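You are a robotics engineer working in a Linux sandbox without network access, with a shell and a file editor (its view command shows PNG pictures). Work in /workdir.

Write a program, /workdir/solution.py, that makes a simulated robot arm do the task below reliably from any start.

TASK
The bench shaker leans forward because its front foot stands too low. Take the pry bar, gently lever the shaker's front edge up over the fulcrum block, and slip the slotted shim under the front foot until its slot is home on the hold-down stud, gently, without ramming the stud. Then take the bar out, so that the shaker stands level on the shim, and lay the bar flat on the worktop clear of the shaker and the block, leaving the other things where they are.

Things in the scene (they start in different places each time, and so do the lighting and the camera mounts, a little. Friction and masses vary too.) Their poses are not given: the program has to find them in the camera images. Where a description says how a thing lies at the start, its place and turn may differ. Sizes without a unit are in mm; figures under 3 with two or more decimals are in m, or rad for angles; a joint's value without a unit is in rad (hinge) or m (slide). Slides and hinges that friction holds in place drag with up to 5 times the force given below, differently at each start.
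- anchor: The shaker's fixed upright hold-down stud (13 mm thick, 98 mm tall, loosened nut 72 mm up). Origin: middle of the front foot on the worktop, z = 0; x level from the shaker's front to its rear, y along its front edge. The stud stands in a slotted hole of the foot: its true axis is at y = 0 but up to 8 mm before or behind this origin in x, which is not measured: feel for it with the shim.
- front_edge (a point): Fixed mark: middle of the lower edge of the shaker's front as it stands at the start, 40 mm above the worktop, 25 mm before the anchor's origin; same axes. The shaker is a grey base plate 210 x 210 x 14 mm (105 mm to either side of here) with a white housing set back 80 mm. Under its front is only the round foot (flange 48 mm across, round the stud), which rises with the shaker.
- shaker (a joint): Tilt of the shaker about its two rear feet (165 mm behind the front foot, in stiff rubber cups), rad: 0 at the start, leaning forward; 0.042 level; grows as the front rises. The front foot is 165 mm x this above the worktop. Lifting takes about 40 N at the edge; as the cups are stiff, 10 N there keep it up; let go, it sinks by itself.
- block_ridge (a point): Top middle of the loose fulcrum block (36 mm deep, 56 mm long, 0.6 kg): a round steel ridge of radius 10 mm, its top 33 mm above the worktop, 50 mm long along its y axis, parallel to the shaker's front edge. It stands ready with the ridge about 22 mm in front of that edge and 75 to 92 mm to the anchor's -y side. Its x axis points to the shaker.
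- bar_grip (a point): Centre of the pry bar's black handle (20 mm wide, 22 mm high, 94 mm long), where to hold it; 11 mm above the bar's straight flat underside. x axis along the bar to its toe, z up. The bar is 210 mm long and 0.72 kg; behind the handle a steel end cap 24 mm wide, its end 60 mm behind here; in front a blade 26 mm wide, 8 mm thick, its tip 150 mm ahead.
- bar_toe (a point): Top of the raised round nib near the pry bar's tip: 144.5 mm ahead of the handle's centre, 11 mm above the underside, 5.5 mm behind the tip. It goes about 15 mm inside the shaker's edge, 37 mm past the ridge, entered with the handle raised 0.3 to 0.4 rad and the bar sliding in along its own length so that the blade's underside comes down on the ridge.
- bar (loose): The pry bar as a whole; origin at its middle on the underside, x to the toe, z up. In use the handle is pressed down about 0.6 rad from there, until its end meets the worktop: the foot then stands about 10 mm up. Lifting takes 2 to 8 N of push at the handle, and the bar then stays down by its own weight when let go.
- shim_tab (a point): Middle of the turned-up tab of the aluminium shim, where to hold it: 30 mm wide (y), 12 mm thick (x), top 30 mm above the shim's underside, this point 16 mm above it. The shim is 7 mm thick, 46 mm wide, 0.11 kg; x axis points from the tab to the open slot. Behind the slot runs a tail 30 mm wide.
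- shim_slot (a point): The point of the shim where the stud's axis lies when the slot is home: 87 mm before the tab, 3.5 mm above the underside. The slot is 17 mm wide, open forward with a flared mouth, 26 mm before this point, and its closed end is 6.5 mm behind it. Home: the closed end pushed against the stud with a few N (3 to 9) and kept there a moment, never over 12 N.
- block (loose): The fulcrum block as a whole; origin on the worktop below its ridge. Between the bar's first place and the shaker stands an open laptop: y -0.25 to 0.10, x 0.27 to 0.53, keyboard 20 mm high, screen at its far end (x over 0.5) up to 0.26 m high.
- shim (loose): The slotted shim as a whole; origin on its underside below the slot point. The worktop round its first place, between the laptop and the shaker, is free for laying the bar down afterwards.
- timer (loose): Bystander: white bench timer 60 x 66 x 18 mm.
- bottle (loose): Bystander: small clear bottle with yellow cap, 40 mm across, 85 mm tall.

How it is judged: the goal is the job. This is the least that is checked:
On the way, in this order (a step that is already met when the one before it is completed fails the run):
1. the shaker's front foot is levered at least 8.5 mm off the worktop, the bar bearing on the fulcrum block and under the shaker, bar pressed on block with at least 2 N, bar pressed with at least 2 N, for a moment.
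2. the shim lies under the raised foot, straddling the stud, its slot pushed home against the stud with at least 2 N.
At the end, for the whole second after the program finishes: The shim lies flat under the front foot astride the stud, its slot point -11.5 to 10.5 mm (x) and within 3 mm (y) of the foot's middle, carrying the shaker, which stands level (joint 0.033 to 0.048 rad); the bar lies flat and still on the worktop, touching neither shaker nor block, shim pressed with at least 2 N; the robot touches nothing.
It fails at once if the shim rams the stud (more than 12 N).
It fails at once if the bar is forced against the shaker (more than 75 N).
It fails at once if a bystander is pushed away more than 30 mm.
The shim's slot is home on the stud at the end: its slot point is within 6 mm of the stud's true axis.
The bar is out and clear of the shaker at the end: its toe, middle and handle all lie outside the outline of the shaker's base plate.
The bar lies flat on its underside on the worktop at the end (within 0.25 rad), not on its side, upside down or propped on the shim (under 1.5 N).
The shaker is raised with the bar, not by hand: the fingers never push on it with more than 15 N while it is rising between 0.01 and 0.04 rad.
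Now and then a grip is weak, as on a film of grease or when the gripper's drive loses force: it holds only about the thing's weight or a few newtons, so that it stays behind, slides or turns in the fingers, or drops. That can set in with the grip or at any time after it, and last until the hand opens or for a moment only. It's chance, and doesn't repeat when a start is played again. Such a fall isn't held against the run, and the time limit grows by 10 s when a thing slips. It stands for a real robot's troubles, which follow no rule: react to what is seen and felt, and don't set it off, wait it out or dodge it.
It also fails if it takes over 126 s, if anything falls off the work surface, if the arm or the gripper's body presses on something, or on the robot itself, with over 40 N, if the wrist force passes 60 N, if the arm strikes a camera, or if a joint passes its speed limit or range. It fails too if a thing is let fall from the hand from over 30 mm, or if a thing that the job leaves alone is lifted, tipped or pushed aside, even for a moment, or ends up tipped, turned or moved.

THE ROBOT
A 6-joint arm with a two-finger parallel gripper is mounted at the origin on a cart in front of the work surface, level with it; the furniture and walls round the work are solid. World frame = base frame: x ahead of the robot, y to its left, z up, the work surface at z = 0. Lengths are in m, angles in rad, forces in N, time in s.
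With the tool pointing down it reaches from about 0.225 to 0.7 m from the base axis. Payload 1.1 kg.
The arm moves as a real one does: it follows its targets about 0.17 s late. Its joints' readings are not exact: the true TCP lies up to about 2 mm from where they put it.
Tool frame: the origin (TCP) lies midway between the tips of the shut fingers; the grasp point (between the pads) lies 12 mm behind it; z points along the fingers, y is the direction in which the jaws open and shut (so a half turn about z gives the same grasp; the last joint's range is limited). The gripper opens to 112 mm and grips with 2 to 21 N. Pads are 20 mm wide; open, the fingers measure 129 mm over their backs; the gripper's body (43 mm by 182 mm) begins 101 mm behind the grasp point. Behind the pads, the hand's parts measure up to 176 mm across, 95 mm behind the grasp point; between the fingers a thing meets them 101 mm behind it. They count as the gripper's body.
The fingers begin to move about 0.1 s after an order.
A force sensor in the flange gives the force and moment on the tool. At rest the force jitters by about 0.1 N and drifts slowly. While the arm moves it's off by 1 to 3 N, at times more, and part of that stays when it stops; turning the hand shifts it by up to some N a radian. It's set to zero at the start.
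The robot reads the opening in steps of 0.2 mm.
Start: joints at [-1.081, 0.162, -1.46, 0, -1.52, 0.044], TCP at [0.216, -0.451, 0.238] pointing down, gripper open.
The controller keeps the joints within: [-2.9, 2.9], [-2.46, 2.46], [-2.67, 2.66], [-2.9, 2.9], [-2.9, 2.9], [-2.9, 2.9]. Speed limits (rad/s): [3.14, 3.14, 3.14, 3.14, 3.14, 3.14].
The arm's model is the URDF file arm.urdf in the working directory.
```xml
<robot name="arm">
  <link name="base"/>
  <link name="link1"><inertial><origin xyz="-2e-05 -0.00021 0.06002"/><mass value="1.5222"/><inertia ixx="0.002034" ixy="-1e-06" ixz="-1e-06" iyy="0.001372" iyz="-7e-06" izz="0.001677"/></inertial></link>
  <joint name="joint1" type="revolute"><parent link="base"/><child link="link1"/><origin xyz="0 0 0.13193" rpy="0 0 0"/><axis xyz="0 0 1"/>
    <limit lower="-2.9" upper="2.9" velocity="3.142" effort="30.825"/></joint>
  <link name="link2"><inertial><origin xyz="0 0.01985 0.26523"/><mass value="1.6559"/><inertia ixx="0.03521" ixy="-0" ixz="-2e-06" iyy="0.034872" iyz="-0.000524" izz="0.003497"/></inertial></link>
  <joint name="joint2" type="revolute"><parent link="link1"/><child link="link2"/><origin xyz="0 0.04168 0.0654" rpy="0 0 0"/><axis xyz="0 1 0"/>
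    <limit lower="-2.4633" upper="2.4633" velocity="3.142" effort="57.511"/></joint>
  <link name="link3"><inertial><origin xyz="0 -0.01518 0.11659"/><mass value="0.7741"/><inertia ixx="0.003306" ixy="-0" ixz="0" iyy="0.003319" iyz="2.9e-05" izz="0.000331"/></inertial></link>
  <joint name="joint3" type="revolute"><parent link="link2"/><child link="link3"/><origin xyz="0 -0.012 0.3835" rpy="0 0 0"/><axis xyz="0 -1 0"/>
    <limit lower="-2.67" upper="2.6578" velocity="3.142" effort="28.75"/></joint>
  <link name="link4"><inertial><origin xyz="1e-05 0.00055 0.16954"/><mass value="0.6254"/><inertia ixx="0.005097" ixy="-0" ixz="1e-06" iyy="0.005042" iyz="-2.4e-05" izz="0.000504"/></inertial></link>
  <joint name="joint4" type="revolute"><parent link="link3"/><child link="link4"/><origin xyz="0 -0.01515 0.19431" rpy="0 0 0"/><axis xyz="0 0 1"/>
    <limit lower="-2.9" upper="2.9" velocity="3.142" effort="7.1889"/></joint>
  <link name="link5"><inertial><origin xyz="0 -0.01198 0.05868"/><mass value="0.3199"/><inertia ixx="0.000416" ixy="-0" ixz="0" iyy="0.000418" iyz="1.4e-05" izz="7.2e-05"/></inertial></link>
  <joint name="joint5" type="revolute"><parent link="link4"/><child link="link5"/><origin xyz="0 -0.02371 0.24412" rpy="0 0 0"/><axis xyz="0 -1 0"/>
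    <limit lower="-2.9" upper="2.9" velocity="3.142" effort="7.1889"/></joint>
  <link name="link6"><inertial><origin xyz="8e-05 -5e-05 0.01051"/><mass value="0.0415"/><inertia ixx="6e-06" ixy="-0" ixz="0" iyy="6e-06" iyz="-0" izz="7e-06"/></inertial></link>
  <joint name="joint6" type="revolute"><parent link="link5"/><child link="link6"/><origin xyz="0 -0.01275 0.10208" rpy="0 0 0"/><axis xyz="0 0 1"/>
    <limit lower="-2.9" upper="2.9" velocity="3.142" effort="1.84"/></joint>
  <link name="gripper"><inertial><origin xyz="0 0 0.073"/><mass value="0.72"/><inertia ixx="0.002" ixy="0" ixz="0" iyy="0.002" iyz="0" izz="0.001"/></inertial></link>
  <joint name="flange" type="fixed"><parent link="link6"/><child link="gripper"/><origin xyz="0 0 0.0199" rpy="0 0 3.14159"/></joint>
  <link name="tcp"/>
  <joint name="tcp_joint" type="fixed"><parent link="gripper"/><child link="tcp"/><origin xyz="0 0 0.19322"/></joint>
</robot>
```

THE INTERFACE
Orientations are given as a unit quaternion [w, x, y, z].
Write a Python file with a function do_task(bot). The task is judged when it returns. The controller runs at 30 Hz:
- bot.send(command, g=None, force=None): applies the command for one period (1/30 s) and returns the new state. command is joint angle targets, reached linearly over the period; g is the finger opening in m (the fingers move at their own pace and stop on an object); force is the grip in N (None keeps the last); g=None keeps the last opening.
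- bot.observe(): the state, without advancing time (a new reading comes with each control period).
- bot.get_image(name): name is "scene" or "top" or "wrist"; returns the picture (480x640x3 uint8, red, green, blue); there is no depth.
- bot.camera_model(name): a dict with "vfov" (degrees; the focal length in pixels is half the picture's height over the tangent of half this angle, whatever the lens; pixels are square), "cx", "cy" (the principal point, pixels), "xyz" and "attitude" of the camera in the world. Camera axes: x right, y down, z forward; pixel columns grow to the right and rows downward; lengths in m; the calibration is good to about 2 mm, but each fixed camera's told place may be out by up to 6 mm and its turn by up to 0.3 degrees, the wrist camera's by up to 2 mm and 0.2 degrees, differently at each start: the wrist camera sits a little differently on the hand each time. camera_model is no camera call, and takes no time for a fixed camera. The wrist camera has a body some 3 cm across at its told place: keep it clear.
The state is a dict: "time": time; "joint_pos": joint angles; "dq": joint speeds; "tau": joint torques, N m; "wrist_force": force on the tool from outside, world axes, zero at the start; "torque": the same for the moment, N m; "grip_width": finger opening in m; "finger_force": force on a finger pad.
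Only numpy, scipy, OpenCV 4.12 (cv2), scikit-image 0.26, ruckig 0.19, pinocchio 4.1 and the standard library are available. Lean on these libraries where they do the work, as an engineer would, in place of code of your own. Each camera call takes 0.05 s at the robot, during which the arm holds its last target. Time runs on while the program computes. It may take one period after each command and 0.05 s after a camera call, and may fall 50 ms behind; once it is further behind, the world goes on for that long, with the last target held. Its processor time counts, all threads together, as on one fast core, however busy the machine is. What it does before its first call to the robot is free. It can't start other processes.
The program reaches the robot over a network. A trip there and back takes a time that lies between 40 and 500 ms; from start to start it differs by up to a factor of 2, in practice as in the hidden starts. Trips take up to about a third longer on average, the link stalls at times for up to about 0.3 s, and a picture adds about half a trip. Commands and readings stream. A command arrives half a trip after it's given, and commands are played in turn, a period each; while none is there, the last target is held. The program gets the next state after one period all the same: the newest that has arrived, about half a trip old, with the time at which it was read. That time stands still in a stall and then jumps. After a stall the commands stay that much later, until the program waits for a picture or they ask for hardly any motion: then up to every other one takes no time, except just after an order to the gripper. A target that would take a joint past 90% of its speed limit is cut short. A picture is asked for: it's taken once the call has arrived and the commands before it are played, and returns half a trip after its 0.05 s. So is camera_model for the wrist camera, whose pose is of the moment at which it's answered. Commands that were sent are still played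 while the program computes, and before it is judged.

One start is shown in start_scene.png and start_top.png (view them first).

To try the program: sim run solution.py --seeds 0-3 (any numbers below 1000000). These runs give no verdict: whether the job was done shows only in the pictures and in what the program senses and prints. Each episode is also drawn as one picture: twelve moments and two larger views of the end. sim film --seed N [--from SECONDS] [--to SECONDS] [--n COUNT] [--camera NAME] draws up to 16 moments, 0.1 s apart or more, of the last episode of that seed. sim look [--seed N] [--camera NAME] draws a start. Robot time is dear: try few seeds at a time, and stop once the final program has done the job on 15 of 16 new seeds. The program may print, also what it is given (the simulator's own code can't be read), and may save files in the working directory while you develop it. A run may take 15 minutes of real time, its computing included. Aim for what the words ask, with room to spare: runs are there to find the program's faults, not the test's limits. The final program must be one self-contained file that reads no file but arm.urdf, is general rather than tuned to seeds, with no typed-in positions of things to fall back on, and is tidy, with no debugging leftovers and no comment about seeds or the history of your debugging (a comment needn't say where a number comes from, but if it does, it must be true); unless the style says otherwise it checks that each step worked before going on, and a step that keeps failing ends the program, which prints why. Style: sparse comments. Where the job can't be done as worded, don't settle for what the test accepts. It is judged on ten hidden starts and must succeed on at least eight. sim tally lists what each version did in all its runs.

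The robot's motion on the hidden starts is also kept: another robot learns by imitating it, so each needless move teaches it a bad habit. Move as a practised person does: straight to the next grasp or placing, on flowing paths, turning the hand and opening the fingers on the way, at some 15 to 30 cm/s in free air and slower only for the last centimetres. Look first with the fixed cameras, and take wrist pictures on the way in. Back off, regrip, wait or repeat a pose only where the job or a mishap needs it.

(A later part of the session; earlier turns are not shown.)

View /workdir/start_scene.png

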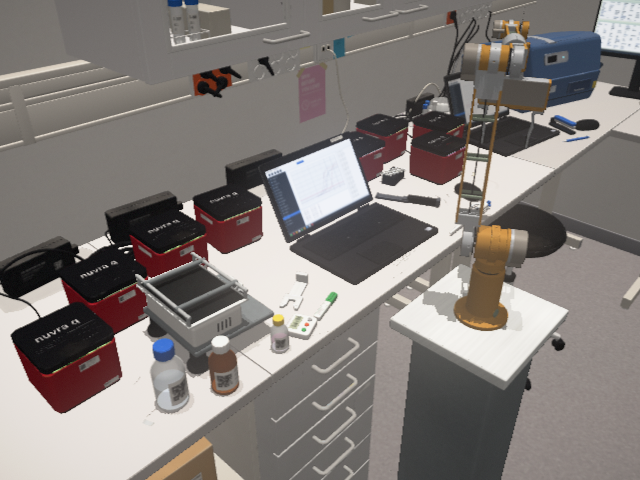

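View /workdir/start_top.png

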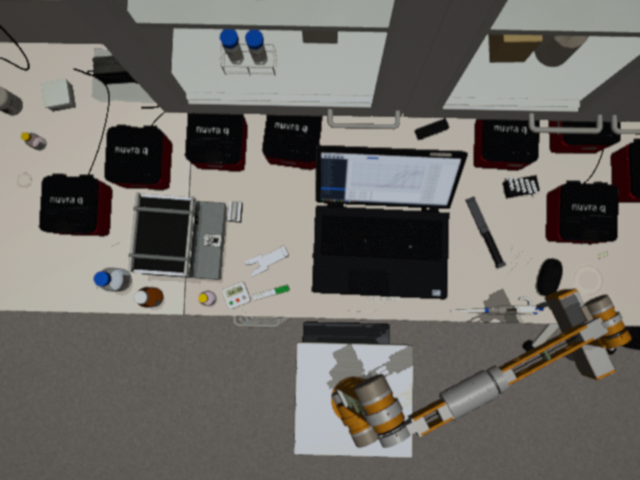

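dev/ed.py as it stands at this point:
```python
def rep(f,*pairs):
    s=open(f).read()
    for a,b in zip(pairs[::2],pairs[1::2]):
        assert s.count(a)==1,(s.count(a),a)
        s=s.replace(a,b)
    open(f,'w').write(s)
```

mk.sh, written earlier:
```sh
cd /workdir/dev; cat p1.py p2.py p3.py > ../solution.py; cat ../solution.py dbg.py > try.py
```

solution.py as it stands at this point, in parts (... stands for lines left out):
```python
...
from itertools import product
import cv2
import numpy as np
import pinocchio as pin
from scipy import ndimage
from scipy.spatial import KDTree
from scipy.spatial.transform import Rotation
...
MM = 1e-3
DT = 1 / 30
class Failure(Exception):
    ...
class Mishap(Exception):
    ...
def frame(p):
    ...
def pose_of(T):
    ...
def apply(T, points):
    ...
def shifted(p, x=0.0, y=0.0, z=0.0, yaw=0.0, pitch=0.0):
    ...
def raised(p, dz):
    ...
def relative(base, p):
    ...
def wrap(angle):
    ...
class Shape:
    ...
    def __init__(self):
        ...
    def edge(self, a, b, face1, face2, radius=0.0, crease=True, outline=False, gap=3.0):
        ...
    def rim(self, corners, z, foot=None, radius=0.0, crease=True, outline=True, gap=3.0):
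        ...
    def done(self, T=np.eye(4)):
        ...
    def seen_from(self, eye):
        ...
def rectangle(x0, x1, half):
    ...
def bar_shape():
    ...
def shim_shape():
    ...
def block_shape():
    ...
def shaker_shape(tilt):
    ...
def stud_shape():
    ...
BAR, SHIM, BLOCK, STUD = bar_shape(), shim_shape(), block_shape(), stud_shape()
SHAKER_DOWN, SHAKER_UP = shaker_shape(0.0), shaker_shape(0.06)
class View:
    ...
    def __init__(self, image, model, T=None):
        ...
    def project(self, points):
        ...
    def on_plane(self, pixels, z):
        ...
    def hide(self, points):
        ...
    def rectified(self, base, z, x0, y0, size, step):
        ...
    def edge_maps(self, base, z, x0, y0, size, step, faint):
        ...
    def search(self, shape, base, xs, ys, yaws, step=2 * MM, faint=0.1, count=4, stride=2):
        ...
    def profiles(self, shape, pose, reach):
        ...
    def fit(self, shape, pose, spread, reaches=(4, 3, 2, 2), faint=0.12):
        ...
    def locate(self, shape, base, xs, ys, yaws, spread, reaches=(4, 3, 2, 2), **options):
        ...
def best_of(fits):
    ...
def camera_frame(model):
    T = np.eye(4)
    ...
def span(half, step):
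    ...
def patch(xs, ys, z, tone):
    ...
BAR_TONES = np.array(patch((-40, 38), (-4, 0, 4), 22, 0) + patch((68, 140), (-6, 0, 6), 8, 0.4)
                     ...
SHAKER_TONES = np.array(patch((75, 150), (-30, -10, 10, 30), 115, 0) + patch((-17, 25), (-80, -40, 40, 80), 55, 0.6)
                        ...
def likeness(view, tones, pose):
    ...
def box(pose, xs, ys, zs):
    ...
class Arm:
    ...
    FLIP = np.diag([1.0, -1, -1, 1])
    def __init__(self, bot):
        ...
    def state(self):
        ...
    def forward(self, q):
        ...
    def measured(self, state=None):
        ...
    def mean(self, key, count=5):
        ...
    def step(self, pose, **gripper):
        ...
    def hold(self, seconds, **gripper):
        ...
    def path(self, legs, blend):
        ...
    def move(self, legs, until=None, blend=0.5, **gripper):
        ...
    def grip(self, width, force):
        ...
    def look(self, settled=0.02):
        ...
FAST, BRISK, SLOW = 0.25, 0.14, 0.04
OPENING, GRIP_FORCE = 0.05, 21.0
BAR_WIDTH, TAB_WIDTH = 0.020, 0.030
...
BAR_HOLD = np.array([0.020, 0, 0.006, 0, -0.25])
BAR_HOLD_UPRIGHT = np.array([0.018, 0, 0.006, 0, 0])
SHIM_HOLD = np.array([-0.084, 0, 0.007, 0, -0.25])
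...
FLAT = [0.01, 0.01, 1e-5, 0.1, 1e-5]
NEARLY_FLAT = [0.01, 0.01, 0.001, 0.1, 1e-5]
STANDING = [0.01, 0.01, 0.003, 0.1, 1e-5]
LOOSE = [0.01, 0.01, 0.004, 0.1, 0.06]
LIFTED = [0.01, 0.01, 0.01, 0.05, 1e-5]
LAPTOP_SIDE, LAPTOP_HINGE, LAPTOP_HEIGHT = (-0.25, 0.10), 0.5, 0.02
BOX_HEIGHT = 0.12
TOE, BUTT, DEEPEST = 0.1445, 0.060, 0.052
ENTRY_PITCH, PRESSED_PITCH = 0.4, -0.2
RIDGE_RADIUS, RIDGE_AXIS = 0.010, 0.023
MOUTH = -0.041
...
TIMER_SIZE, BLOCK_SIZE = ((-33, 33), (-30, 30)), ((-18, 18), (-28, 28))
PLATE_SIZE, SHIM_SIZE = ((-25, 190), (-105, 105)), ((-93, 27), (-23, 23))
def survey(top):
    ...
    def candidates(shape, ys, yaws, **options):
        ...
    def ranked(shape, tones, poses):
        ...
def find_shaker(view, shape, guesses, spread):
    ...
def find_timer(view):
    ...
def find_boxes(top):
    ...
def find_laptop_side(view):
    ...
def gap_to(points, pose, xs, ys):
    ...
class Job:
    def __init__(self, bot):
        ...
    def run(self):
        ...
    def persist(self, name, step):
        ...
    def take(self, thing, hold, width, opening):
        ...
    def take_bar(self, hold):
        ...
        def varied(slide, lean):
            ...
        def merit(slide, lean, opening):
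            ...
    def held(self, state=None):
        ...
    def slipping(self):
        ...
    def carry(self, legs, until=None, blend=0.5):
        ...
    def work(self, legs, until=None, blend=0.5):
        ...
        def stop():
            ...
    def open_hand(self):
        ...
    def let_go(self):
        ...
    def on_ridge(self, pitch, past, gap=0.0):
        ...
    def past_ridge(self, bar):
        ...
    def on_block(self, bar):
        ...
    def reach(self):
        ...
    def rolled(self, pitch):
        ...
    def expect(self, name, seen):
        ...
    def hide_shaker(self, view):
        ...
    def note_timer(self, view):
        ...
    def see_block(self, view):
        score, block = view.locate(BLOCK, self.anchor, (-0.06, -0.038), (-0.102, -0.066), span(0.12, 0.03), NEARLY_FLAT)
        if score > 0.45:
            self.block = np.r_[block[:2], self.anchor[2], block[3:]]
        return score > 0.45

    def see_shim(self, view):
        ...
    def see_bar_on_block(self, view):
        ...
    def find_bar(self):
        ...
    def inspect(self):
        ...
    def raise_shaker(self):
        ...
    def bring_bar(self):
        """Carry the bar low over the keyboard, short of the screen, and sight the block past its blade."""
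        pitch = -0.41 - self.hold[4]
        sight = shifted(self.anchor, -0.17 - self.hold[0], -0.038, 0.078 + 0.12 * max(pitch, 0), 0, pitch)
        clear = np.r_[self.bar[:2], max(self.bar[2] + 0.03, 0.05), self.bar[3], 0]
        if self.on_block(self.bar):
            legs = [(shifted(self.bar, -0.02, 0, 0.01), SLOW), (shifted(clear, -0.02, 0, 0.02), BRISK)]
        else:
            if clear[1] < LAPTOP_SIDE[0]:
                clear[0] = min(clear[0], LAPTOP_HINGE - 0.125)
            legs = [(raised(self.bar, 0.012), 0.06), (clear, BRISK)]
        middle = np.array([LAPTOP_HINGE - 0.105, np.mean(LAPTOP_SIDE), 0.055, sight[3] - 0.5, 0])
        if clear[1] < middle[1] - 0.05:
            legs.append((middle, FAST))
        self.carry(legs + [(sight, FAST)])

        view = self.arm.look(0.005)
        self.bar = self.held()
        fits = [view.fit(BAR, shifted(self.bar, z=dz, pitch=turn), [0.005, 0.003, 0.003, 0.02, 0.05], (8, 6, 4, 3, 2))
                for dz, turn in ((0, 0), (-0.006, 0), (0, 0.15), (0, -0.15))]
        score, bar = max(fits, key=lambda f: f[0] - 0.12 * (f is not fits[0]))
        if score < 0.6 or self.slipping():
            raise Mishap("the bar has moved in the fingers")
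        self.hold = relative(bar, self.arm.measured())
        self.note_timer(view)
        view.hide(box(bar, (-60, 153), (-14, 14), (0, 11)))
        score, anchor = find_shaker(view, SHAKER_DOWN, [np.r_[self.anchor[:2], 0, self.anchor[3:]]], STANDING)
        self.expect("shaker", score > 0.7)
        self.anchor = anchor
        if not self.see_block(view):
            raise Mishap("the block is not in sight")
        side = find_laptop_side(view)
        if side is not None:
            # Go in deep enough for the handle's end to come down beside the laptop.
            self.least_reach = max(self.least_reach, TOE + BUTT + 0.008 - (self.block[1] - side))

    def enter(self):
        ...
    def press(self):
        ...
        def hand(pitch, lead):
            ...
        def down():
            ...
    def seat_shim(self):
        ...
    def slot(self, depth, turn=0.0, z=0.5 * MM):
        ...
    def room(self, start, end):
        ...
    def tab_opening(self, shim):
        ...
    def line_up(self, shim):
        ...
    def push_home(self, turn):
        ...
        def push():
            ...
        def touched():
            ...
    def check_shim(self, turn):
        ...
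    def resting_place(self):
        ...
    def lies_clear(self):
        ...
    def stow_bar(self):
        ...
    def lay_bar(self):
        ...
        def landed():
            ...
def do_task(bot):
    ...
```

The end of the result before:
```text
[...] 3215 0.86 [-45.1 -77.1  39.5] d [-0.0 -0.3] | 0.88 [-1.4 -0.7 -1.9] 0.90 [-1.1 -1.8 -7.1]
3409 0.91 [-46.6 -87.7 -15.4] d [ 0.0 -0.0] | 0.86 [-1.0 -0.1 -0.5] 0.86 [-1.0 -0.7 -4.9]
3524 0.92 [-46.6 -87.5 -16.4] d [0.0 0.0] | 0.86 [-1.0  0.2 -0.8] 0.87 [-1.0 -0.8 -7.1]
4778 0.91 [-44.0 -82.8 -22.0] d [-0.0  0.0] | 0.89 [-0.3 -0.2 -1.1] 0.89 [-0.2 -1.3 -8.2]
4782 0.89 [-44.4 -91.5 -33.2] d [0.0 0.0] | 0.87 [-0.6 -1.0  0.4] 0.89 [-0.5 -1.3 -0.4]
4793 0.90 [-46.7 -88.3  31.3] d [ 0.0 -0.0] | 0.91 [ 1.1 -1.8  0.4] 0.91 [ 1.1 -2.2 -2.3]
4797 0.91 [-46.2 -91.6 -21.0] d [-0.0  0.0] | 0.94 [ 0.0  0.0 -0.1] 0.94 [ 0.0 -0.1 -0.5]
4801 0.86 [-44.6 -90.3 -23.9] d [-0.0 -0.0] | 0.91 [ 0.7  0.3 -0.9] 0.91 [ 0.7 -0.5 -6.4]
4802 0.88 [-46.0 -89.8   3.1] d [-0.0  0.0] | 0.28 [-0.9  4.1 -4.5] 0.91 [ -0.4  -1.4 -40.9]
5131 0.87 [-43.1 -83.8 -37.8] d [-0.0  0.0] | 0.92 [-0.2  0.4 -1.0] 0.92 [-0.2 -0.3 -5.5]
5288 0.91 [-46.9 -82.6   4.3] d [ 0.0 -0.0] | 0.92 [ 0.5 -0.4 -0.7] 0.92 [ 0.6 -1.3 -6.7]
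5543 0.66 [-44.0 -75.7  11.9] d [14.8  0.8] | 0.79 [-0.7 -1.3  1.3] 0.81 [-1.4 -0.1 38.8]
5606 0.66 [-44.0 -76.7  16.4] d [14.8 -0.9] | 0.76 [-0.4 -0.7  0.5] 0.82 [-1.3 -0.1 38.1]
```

```bash
cd /workdir/dev; python3 - <<'E'
from ed import rep
rep('p3.py','''        score, block = view.locate(BLOCK, self.anchor, (-0.06, -0.038), (-0.102, -0.066), span(0.12, 0.03), NEARLY_FLAT)
''','''        score, block = view.locate(BLOCK, self.anchor, (-0.052, -0.038), (-0.102, -0.066), span(0.09, 0.03), NEARLY_FLAT,
                                   step=MM, count=8)
''','''        fits = [view.fit(BAR, shifted(self.bar, z=dz, pitch=turn), [0.005, 0.003, 0.003, 0.02, 0.05], (8, 6, 4, 3, 2))
                for dz, turn in ((0, 0), (-0.006, 0), (0, 0.15), (0, -0.15))]
        score, bar = max(fits, key=lambda f: f[0] - 0.12 * (f is not fits[0]))
''','''        score, bar = view.fit(BAR, self.bar, [0.002, 0.002, 0.002, 0.01, 0.005], (5, 4, 3, 2))
        for dz, turn in ((0, 0), (-0.006, 0), (0, 0.15), (0, -0.15)):
            slid = view.fit(BAR, shifted(self.bar, z=dz, pitch=turn), [0.005, 0.003, 0.003, 0.02, 0.05], (8, 6, 4, 3, 2))
            if slid[0] > score + 0.1:
                score, bar = slid
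''')
E
sh mk.sh; cd ..; md5sum solution.py; sim run solution.py --seeds 128-131 | grep -v 'drawn\|printed'; sim run solution.py --seeds 132-135 | grep -v 'drawn\|printed'
```

```text
1358e8c3a7154e14dba82117311e8b90  solution.py
seed 128: ran (40.88 s, 0.71 s of it while the program computed)
  peaks (forces smoothed over 0.04 s; joint_speed as a share of its limit): {'wrist_N': 28.74, 'joint_speed': 0.49}
    The foot is 11.5 mm up.
    The shim is home, -0.4 mm from where the stud was expected, under 6.1 N.
    Done: the foot rests 7.8 mm up on the shim and the bar lies clear.
seed 129: ran (38.38 s, 0.72 s of it while the program computed)
  peaks (forces smoothed over 0.04 s; joint_speed as a share of its limit): {'wrist_N': 24.58, 'joint_speed': 0.48}
    The foot is 10.4 mm up.
    The shim is home, -0.1 mm from where the stud was expected, under 5.9 N.
    Done: the foot rests 7.6 mm up on the shim and the bar lies clear.
seed 130: ran (41.5 s, 0.72 s of it while the program computed)
  peaks (forces smoothed over 0.04 s; joint_speed as a share of its limit): {'wrist_N': 24.23, 'joint_speed': 0.4}
    The foot is 10.7 mm up.
    The shim is home, -0.8 mm from where the stud was expected, under 6.8 N.
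    Done: the foot rests 7.9 mm up on the shim and the bar lies clear.
seed 131: ran (40.57 s, 0.73 s of it while the program computed)
  peaks (forces smoothed over 0.04 s; joint_speed as a share of its limit): {'wrist_N': 24.42, 'joint_speed': 0.42}
    The foot is 10.0 mm up.
    The shim is home, -0.0 mm from where the stud was expected, under 6.2 N.
    Done: the foot rests 7.1 mm up on the shim and the bar lies clear.
4 run
seed 132: ran (39.55 s, 0.72 s of it while the program computed)
  peaks (forces smoothed over 0.04 s; joint_speed as a share of its limit): {'wrist_N': 24.21, 'joint_speed': 0.41}
    The foot is 10.3 mm up.
    The shim is home, -0.5 mm from where the stud was expected, under 6.0 N.
    Done: the foot rests 7.6 mm up on the shim and the bar lies clear.
seed 133: ran (37.83 s, 0.7 s of it while the program computed)
  peaks (forces smoothed over 0.04 s; joint_speed as a share of its limit): {'wrist_N': 23.27, 'joint_speed': 0.45}
    The foot is 9.8 mm up.
    The shim is home, -0.5 mm from where the stud was expected, under 5.6 N.
    Done: the foot rests 7.2 mm up on the shim and the bar lies clear.
seed 134: ran (38.67 s, 0.72 s of it while the program computed)
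  peaks (forces smoothed over 0.04 s; joint_speed as a share of its limit): {'wrist_N': 25.49, 'joint_speed': 0.49}
    The foot is 10.0 mm up.
    The shim is home, -0.0 mm from where the stud was expected, under 5.4 N.
    Done: the foot rests 7.6 mm up on the shim and the bar lies clear.
seed 135: ran (38.85 s, 0.72 s of it while the program computed)
  peaks (forces smoothed over 0.04 s; joint_speed as a share of its limit): {'wrist_N': 24.15, 'joint_speed': 0.47}
    The foot is 10.9 mm up.
    The shim is home, -0.6 mm from where the stud was expected, under 6.4 N.
    Done: the foot rests 7.5 mm up on the shim and the bar lies clear.
4 run
```

```bash
cd /workdir; sim run solution.py --seeds 136-139 | grep -v 'drawn\|printed'; sim run solution.py --seeds 140-143 | grep -v 'drawn\|printed'; sim tally | tail -3; python3 - <<'E'
import cv2,glob,os,numpy as np
R=[]
for s in range(128,144):
    f=max(glob.glob(f'pics/film_*_{s}.png'),key=os.path.getmtime); im=cv2.imread(f)[675:,:600]; im=cv2.resize(im,(480,360),interpolation=cv2.INTER_AREA); cv2.putText(im,str(s),(10,350),0,.8,(0,255,255),2); R.append(im)
cv2.imwrite('pics/ends.png',np.vstack([np.hstack(R[i:i+4]) for i in range(0,16,4)]))
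E
```

View /workdir/pics/ends.png

```text
seed 136: ran (38.59 s, 0.72 s of it while the program computed)
  peaks (forces smoothed over 0.04 s; joint_speed as a share of its limit): {'wrist_N': 23.84, 'joint_speed': 0.38}
    The foot is 10.2 mm up.
    The shim is home, +0.1 mm from where the stud was expected, under 5.6 N.
    Done: the foot rests 7.3 mm up on the shim and the bar lies clear.
seed 137: ran (43.08 s, 0.72 s of it while the program computed)
  peaks (forces smoothed over 0.04 s; joint_speed as a share of its limit): {'wrist_N': 28.17, 'joint_speed': 0.49}
    The foot is 10.5 mm up.
    The shim is home, -0.4 mm from where the stud was expected, under 6.0 N.
    Done: the foot rests 7.4 mm up on the shim and the bar lies clear.
seed 138: ran (39.34 s, 0.71 s of it while the program computed)
  peaks (forces smoothed over 0.04 s; joint_speed as a share of its limit): {'wrist_N': 25.35, 'joint_speed': 0.4}
    The foot is 9.9 mm up.
    The shim is home, -0.2 mm from where the stud was expected, under 5.2 N.
    Done: the foot rests 7.4 mm up on the shim and the bar lies clear.
seed 139: ran (40.6 s, 0.71 s of it while the program computed)
  peaks (forces smoothed over 0.04 s; joint_speed as a share of its limit): {'wrist_N': 28.65, 'joint_speed': 0.32}
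    The foot is 12.6 mm up.
    The shim is home, -0.9 mm from where the stud was expected, under 6.8 N.
    Done: the foot rests 9.2 mm up on the shim and the bar lies clear.
4 run
seed 140: ran (46.19 s, 0.97 s of it while the program computed)
  peaks (forces smoothed over 0.04 s; joint_speed as a share of its limit): {'wrist_N': 24.58, 'joint_speed': 0.33}
    The foot is 10.2 mm up.
    The shim is home, -0.5 mm from where the stud was expected, under 6.4 N.
    32.4 s, laying the bar down: the grip gave way
    Done: the foot rests 7.5 mm up on the shim and the bar lies clear.
seed 141: ran (48.63 s, 0.94 s of it while the program computed)
  peaks (forces smoothed over 0.04 s; joint_speed as a share of its limit): {'wrist_N': 24.36, 'joint_speed': 0.31}
    9.9 s, raising the shaker: the bar has moved in the fingers
    The foot is 10.5 mm up.
    The shim is home, +0.1 mm from where the stud was expected, under 6.2 N.
    Done: the foot rests 7.8 mm up on the shim and the bar lies clear.
seed 142: ran (39.62 s, 0.72 s of it while the program computed)
  peaks (forces smoothed over 0.04 s; joint_speed as a share of its limit): {'wrist_N': 25.68, 'joint_speed': 0.46}
    The foot is 10.5 mm up.
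    The shim is home, -0.4 mm from where the stud was expected, under 6.1 N.
    Done: the foot rests 7.9 mm up on the shim and the bar lies clear.
seed 143: ran (41.63 s, 0.72 s of it while the program computed)
  peaks (forces smoothed over 0.04 s; joint_speed as a share of its limit): {'wrist_N': 26.29, 'joint_speed': 0.42}
    The foot is 10.9 mm up.
    The shim is home, -0.5 mm from where the stud was expected, under 6.2 N.
    Done: the foot rests 8.0 mm up on the shim and the bar lies clear.
4 run
version 34, dev/try.py: 1 runs, on seeds 123; peak wrist force 23 N, highest fall 0 mm, largest shift of a thing to be left alone 0 mm
version 35, dev/try.py: 1 runs, on seeds 123; peak wrist force 28 N, highest fall 0 mm, largest shift of a thing to be left alone 0 mm
version 36, solution.py as it stands: 16 runs, on seeds 128-143; peak wrist force 29 N, highest fall 31 mm, largest shift of a thing to be left alone 0 mm
```

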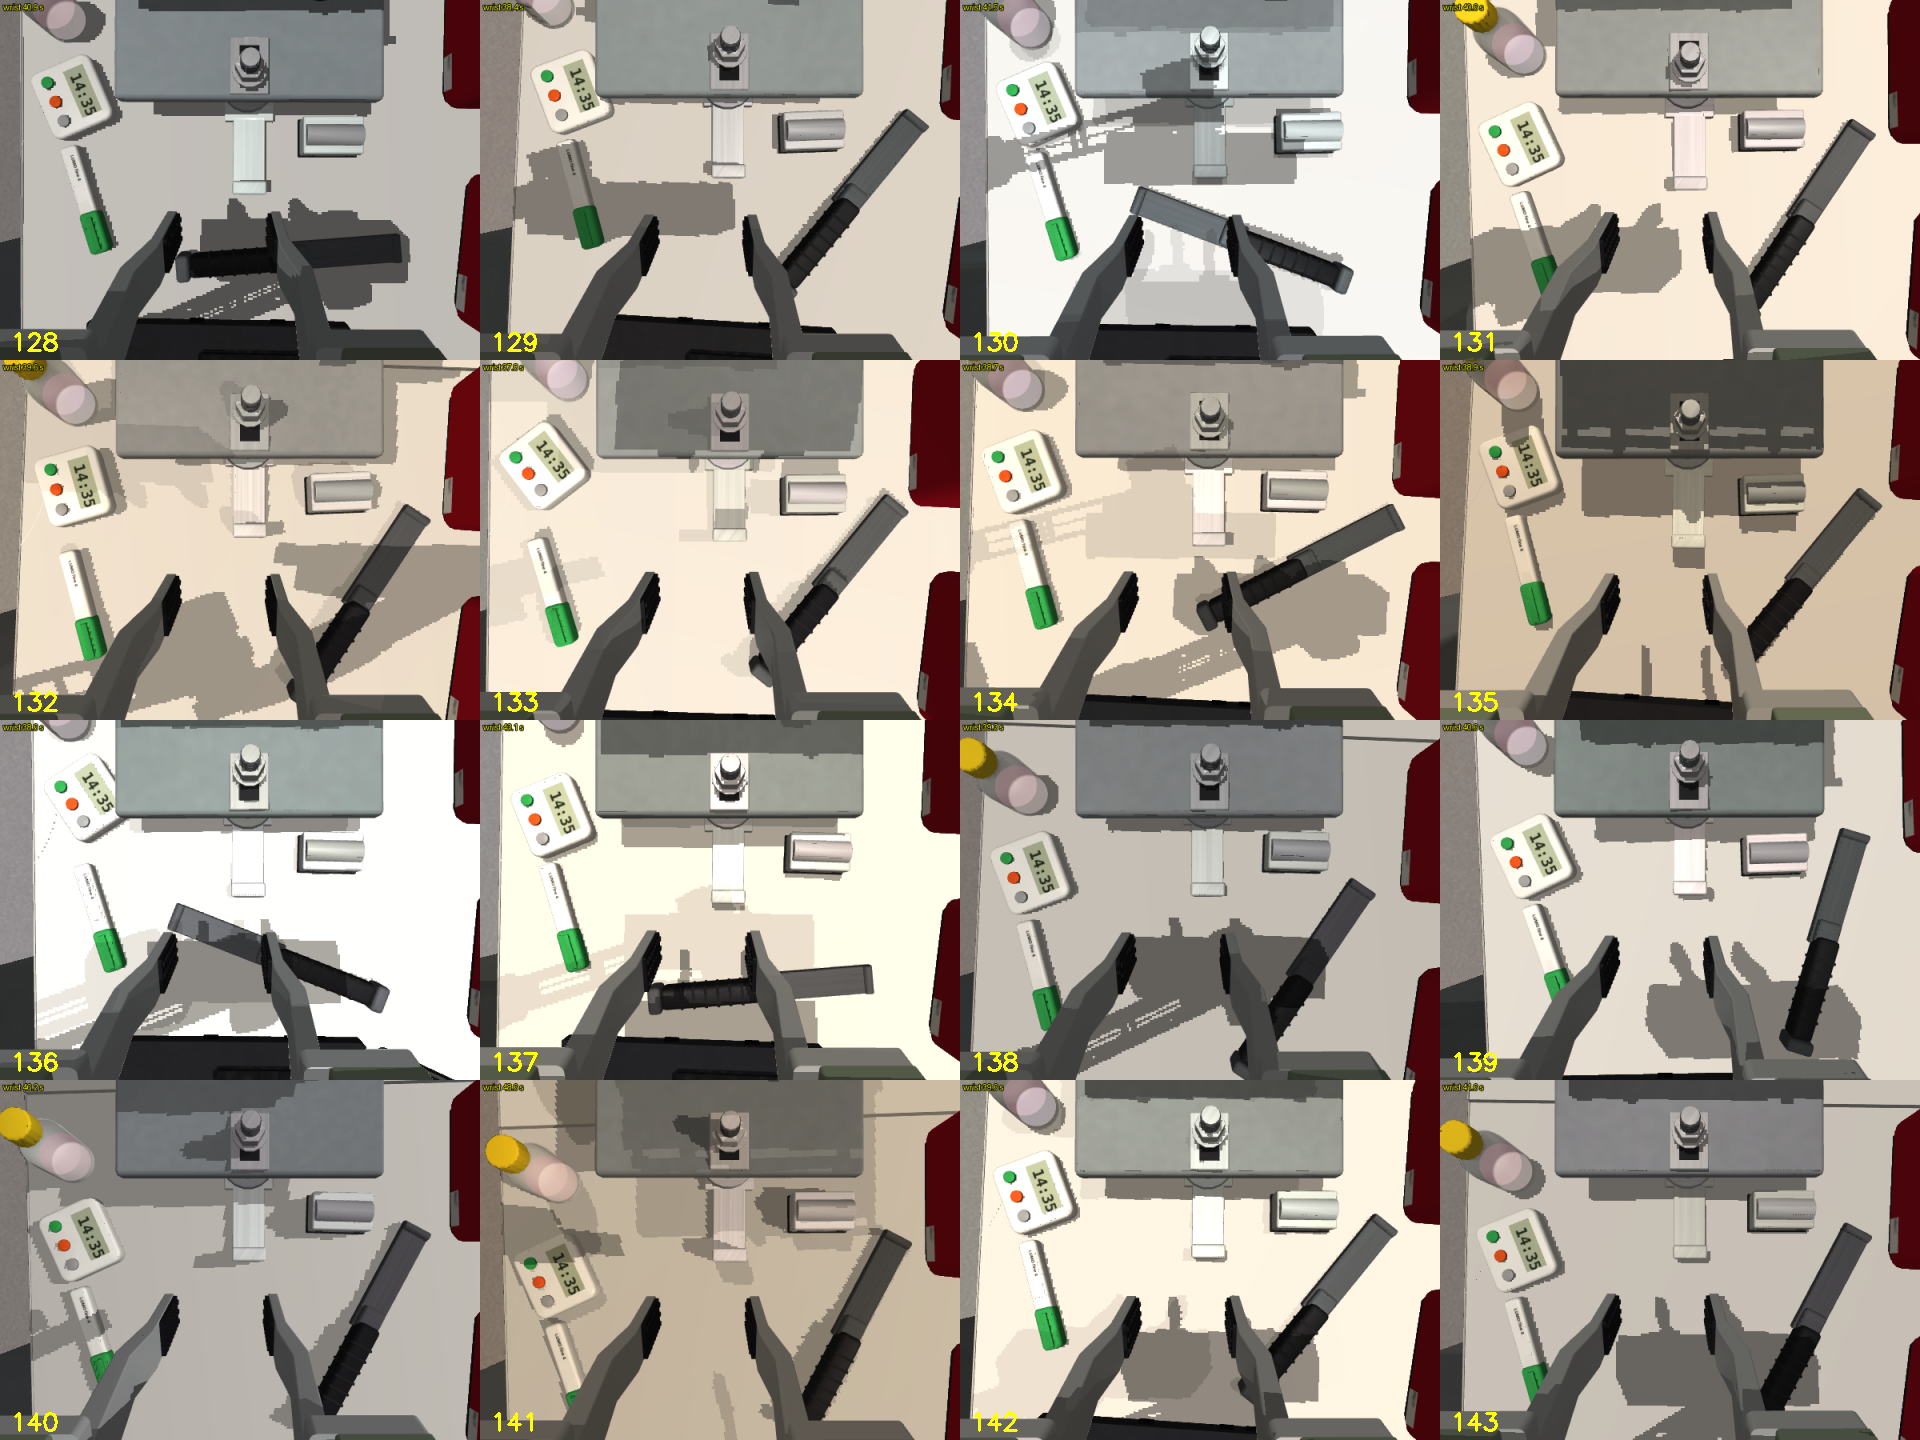

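```bash
cd /workdir; f=$(sim film --seed 141 --from 7.5 --to 13.5 --n 16 --camera wrist | awk '{print $2}'); cp $f pics/c.png; f=$(sim film --seed 140 --from 31 --to 34.5 --n 12 --camera wrist | awk '{print $2}'); cp $f pics/d.png
```

View /workdir/pics/c.png

View /workdir/pics/d.png

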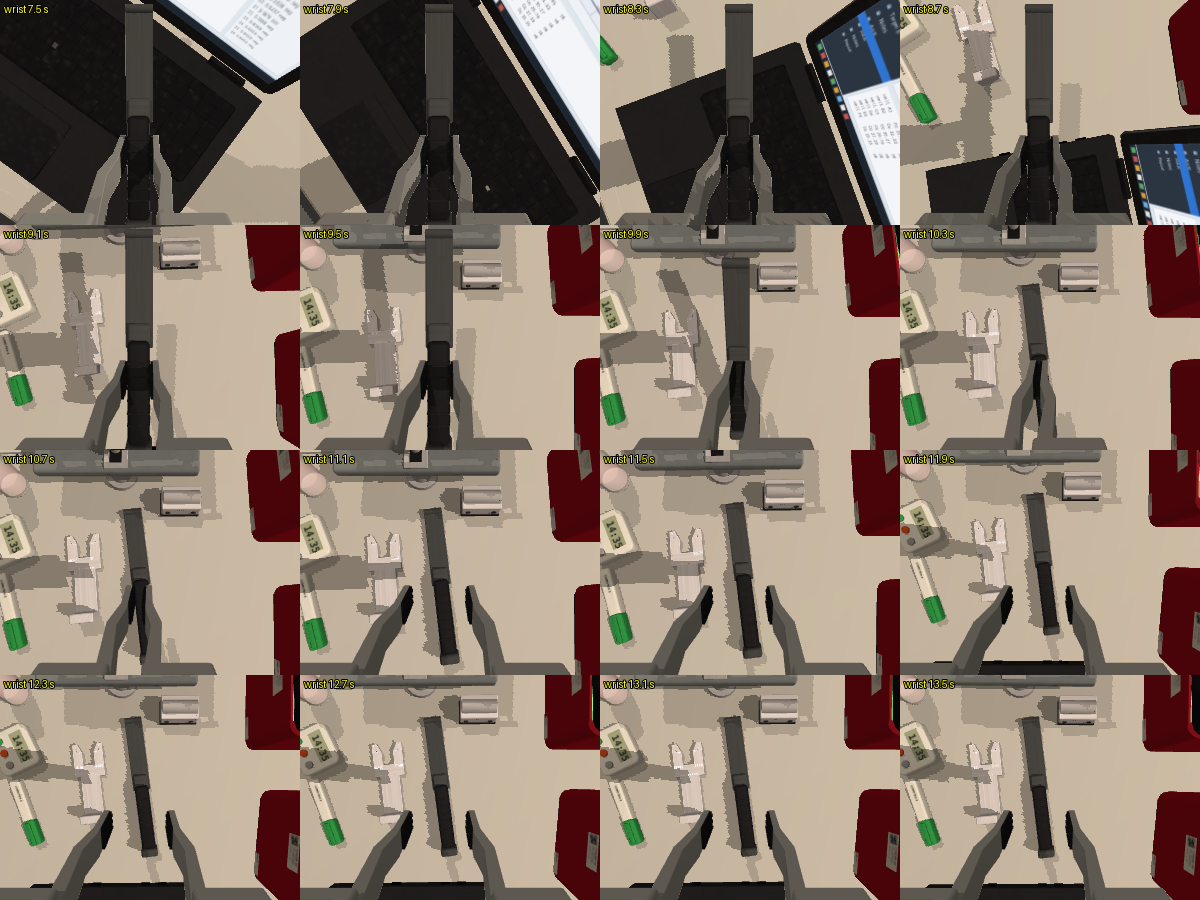

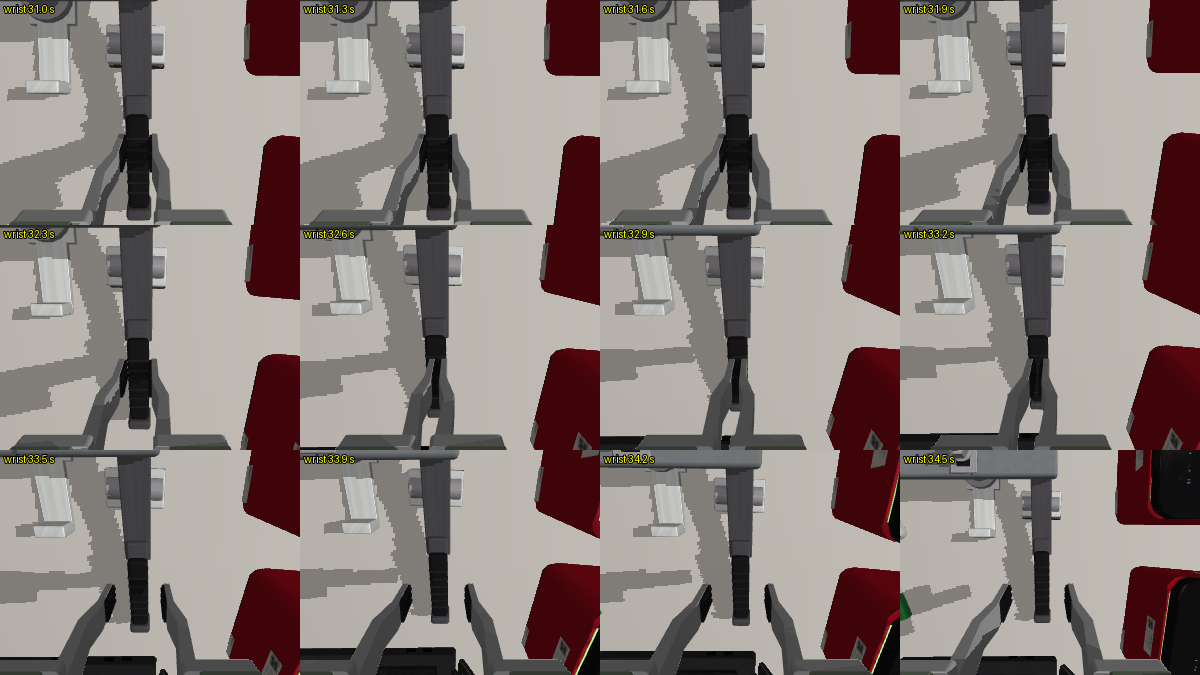

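```bash
cd /workdir; md5sum solution.py; grep -nE 'open\(|pickle|seed|debug|imwrite|^import|^from|urdf' solution.py; python3 - <<'E'
import ast,re
s=open('solution.py').read(); N=set()
for n in ast.walk(ast.parse(s)):
    if isinstance(n,(ast.FunctionDef,ast.ClassDef)): N.add(n.name)
    if isinstance(n,ast.Name) and isinstance(n.ctx,ast.Store): N.add(n.id)
    if isinstance(n,ast.alias): N.add(n.asname or n.name)
print([n for n in N if len(re.findall(r'\b%s\b'%n,s))<2])
E
```

```text
1358e8c3a7154e14dba82117311e8b90  solution.py
2:from itertools import product
4:import cv2
5:import numpy as np
6:import pinocchio as pin
7:from scipy import ndimage
8:from scipy.spatial import KDTree
9:from scipy.spatial.transform import Rotation
320:        self.model = pin.buildModelFromUrdf("arm.urdf")
['do_task']
```

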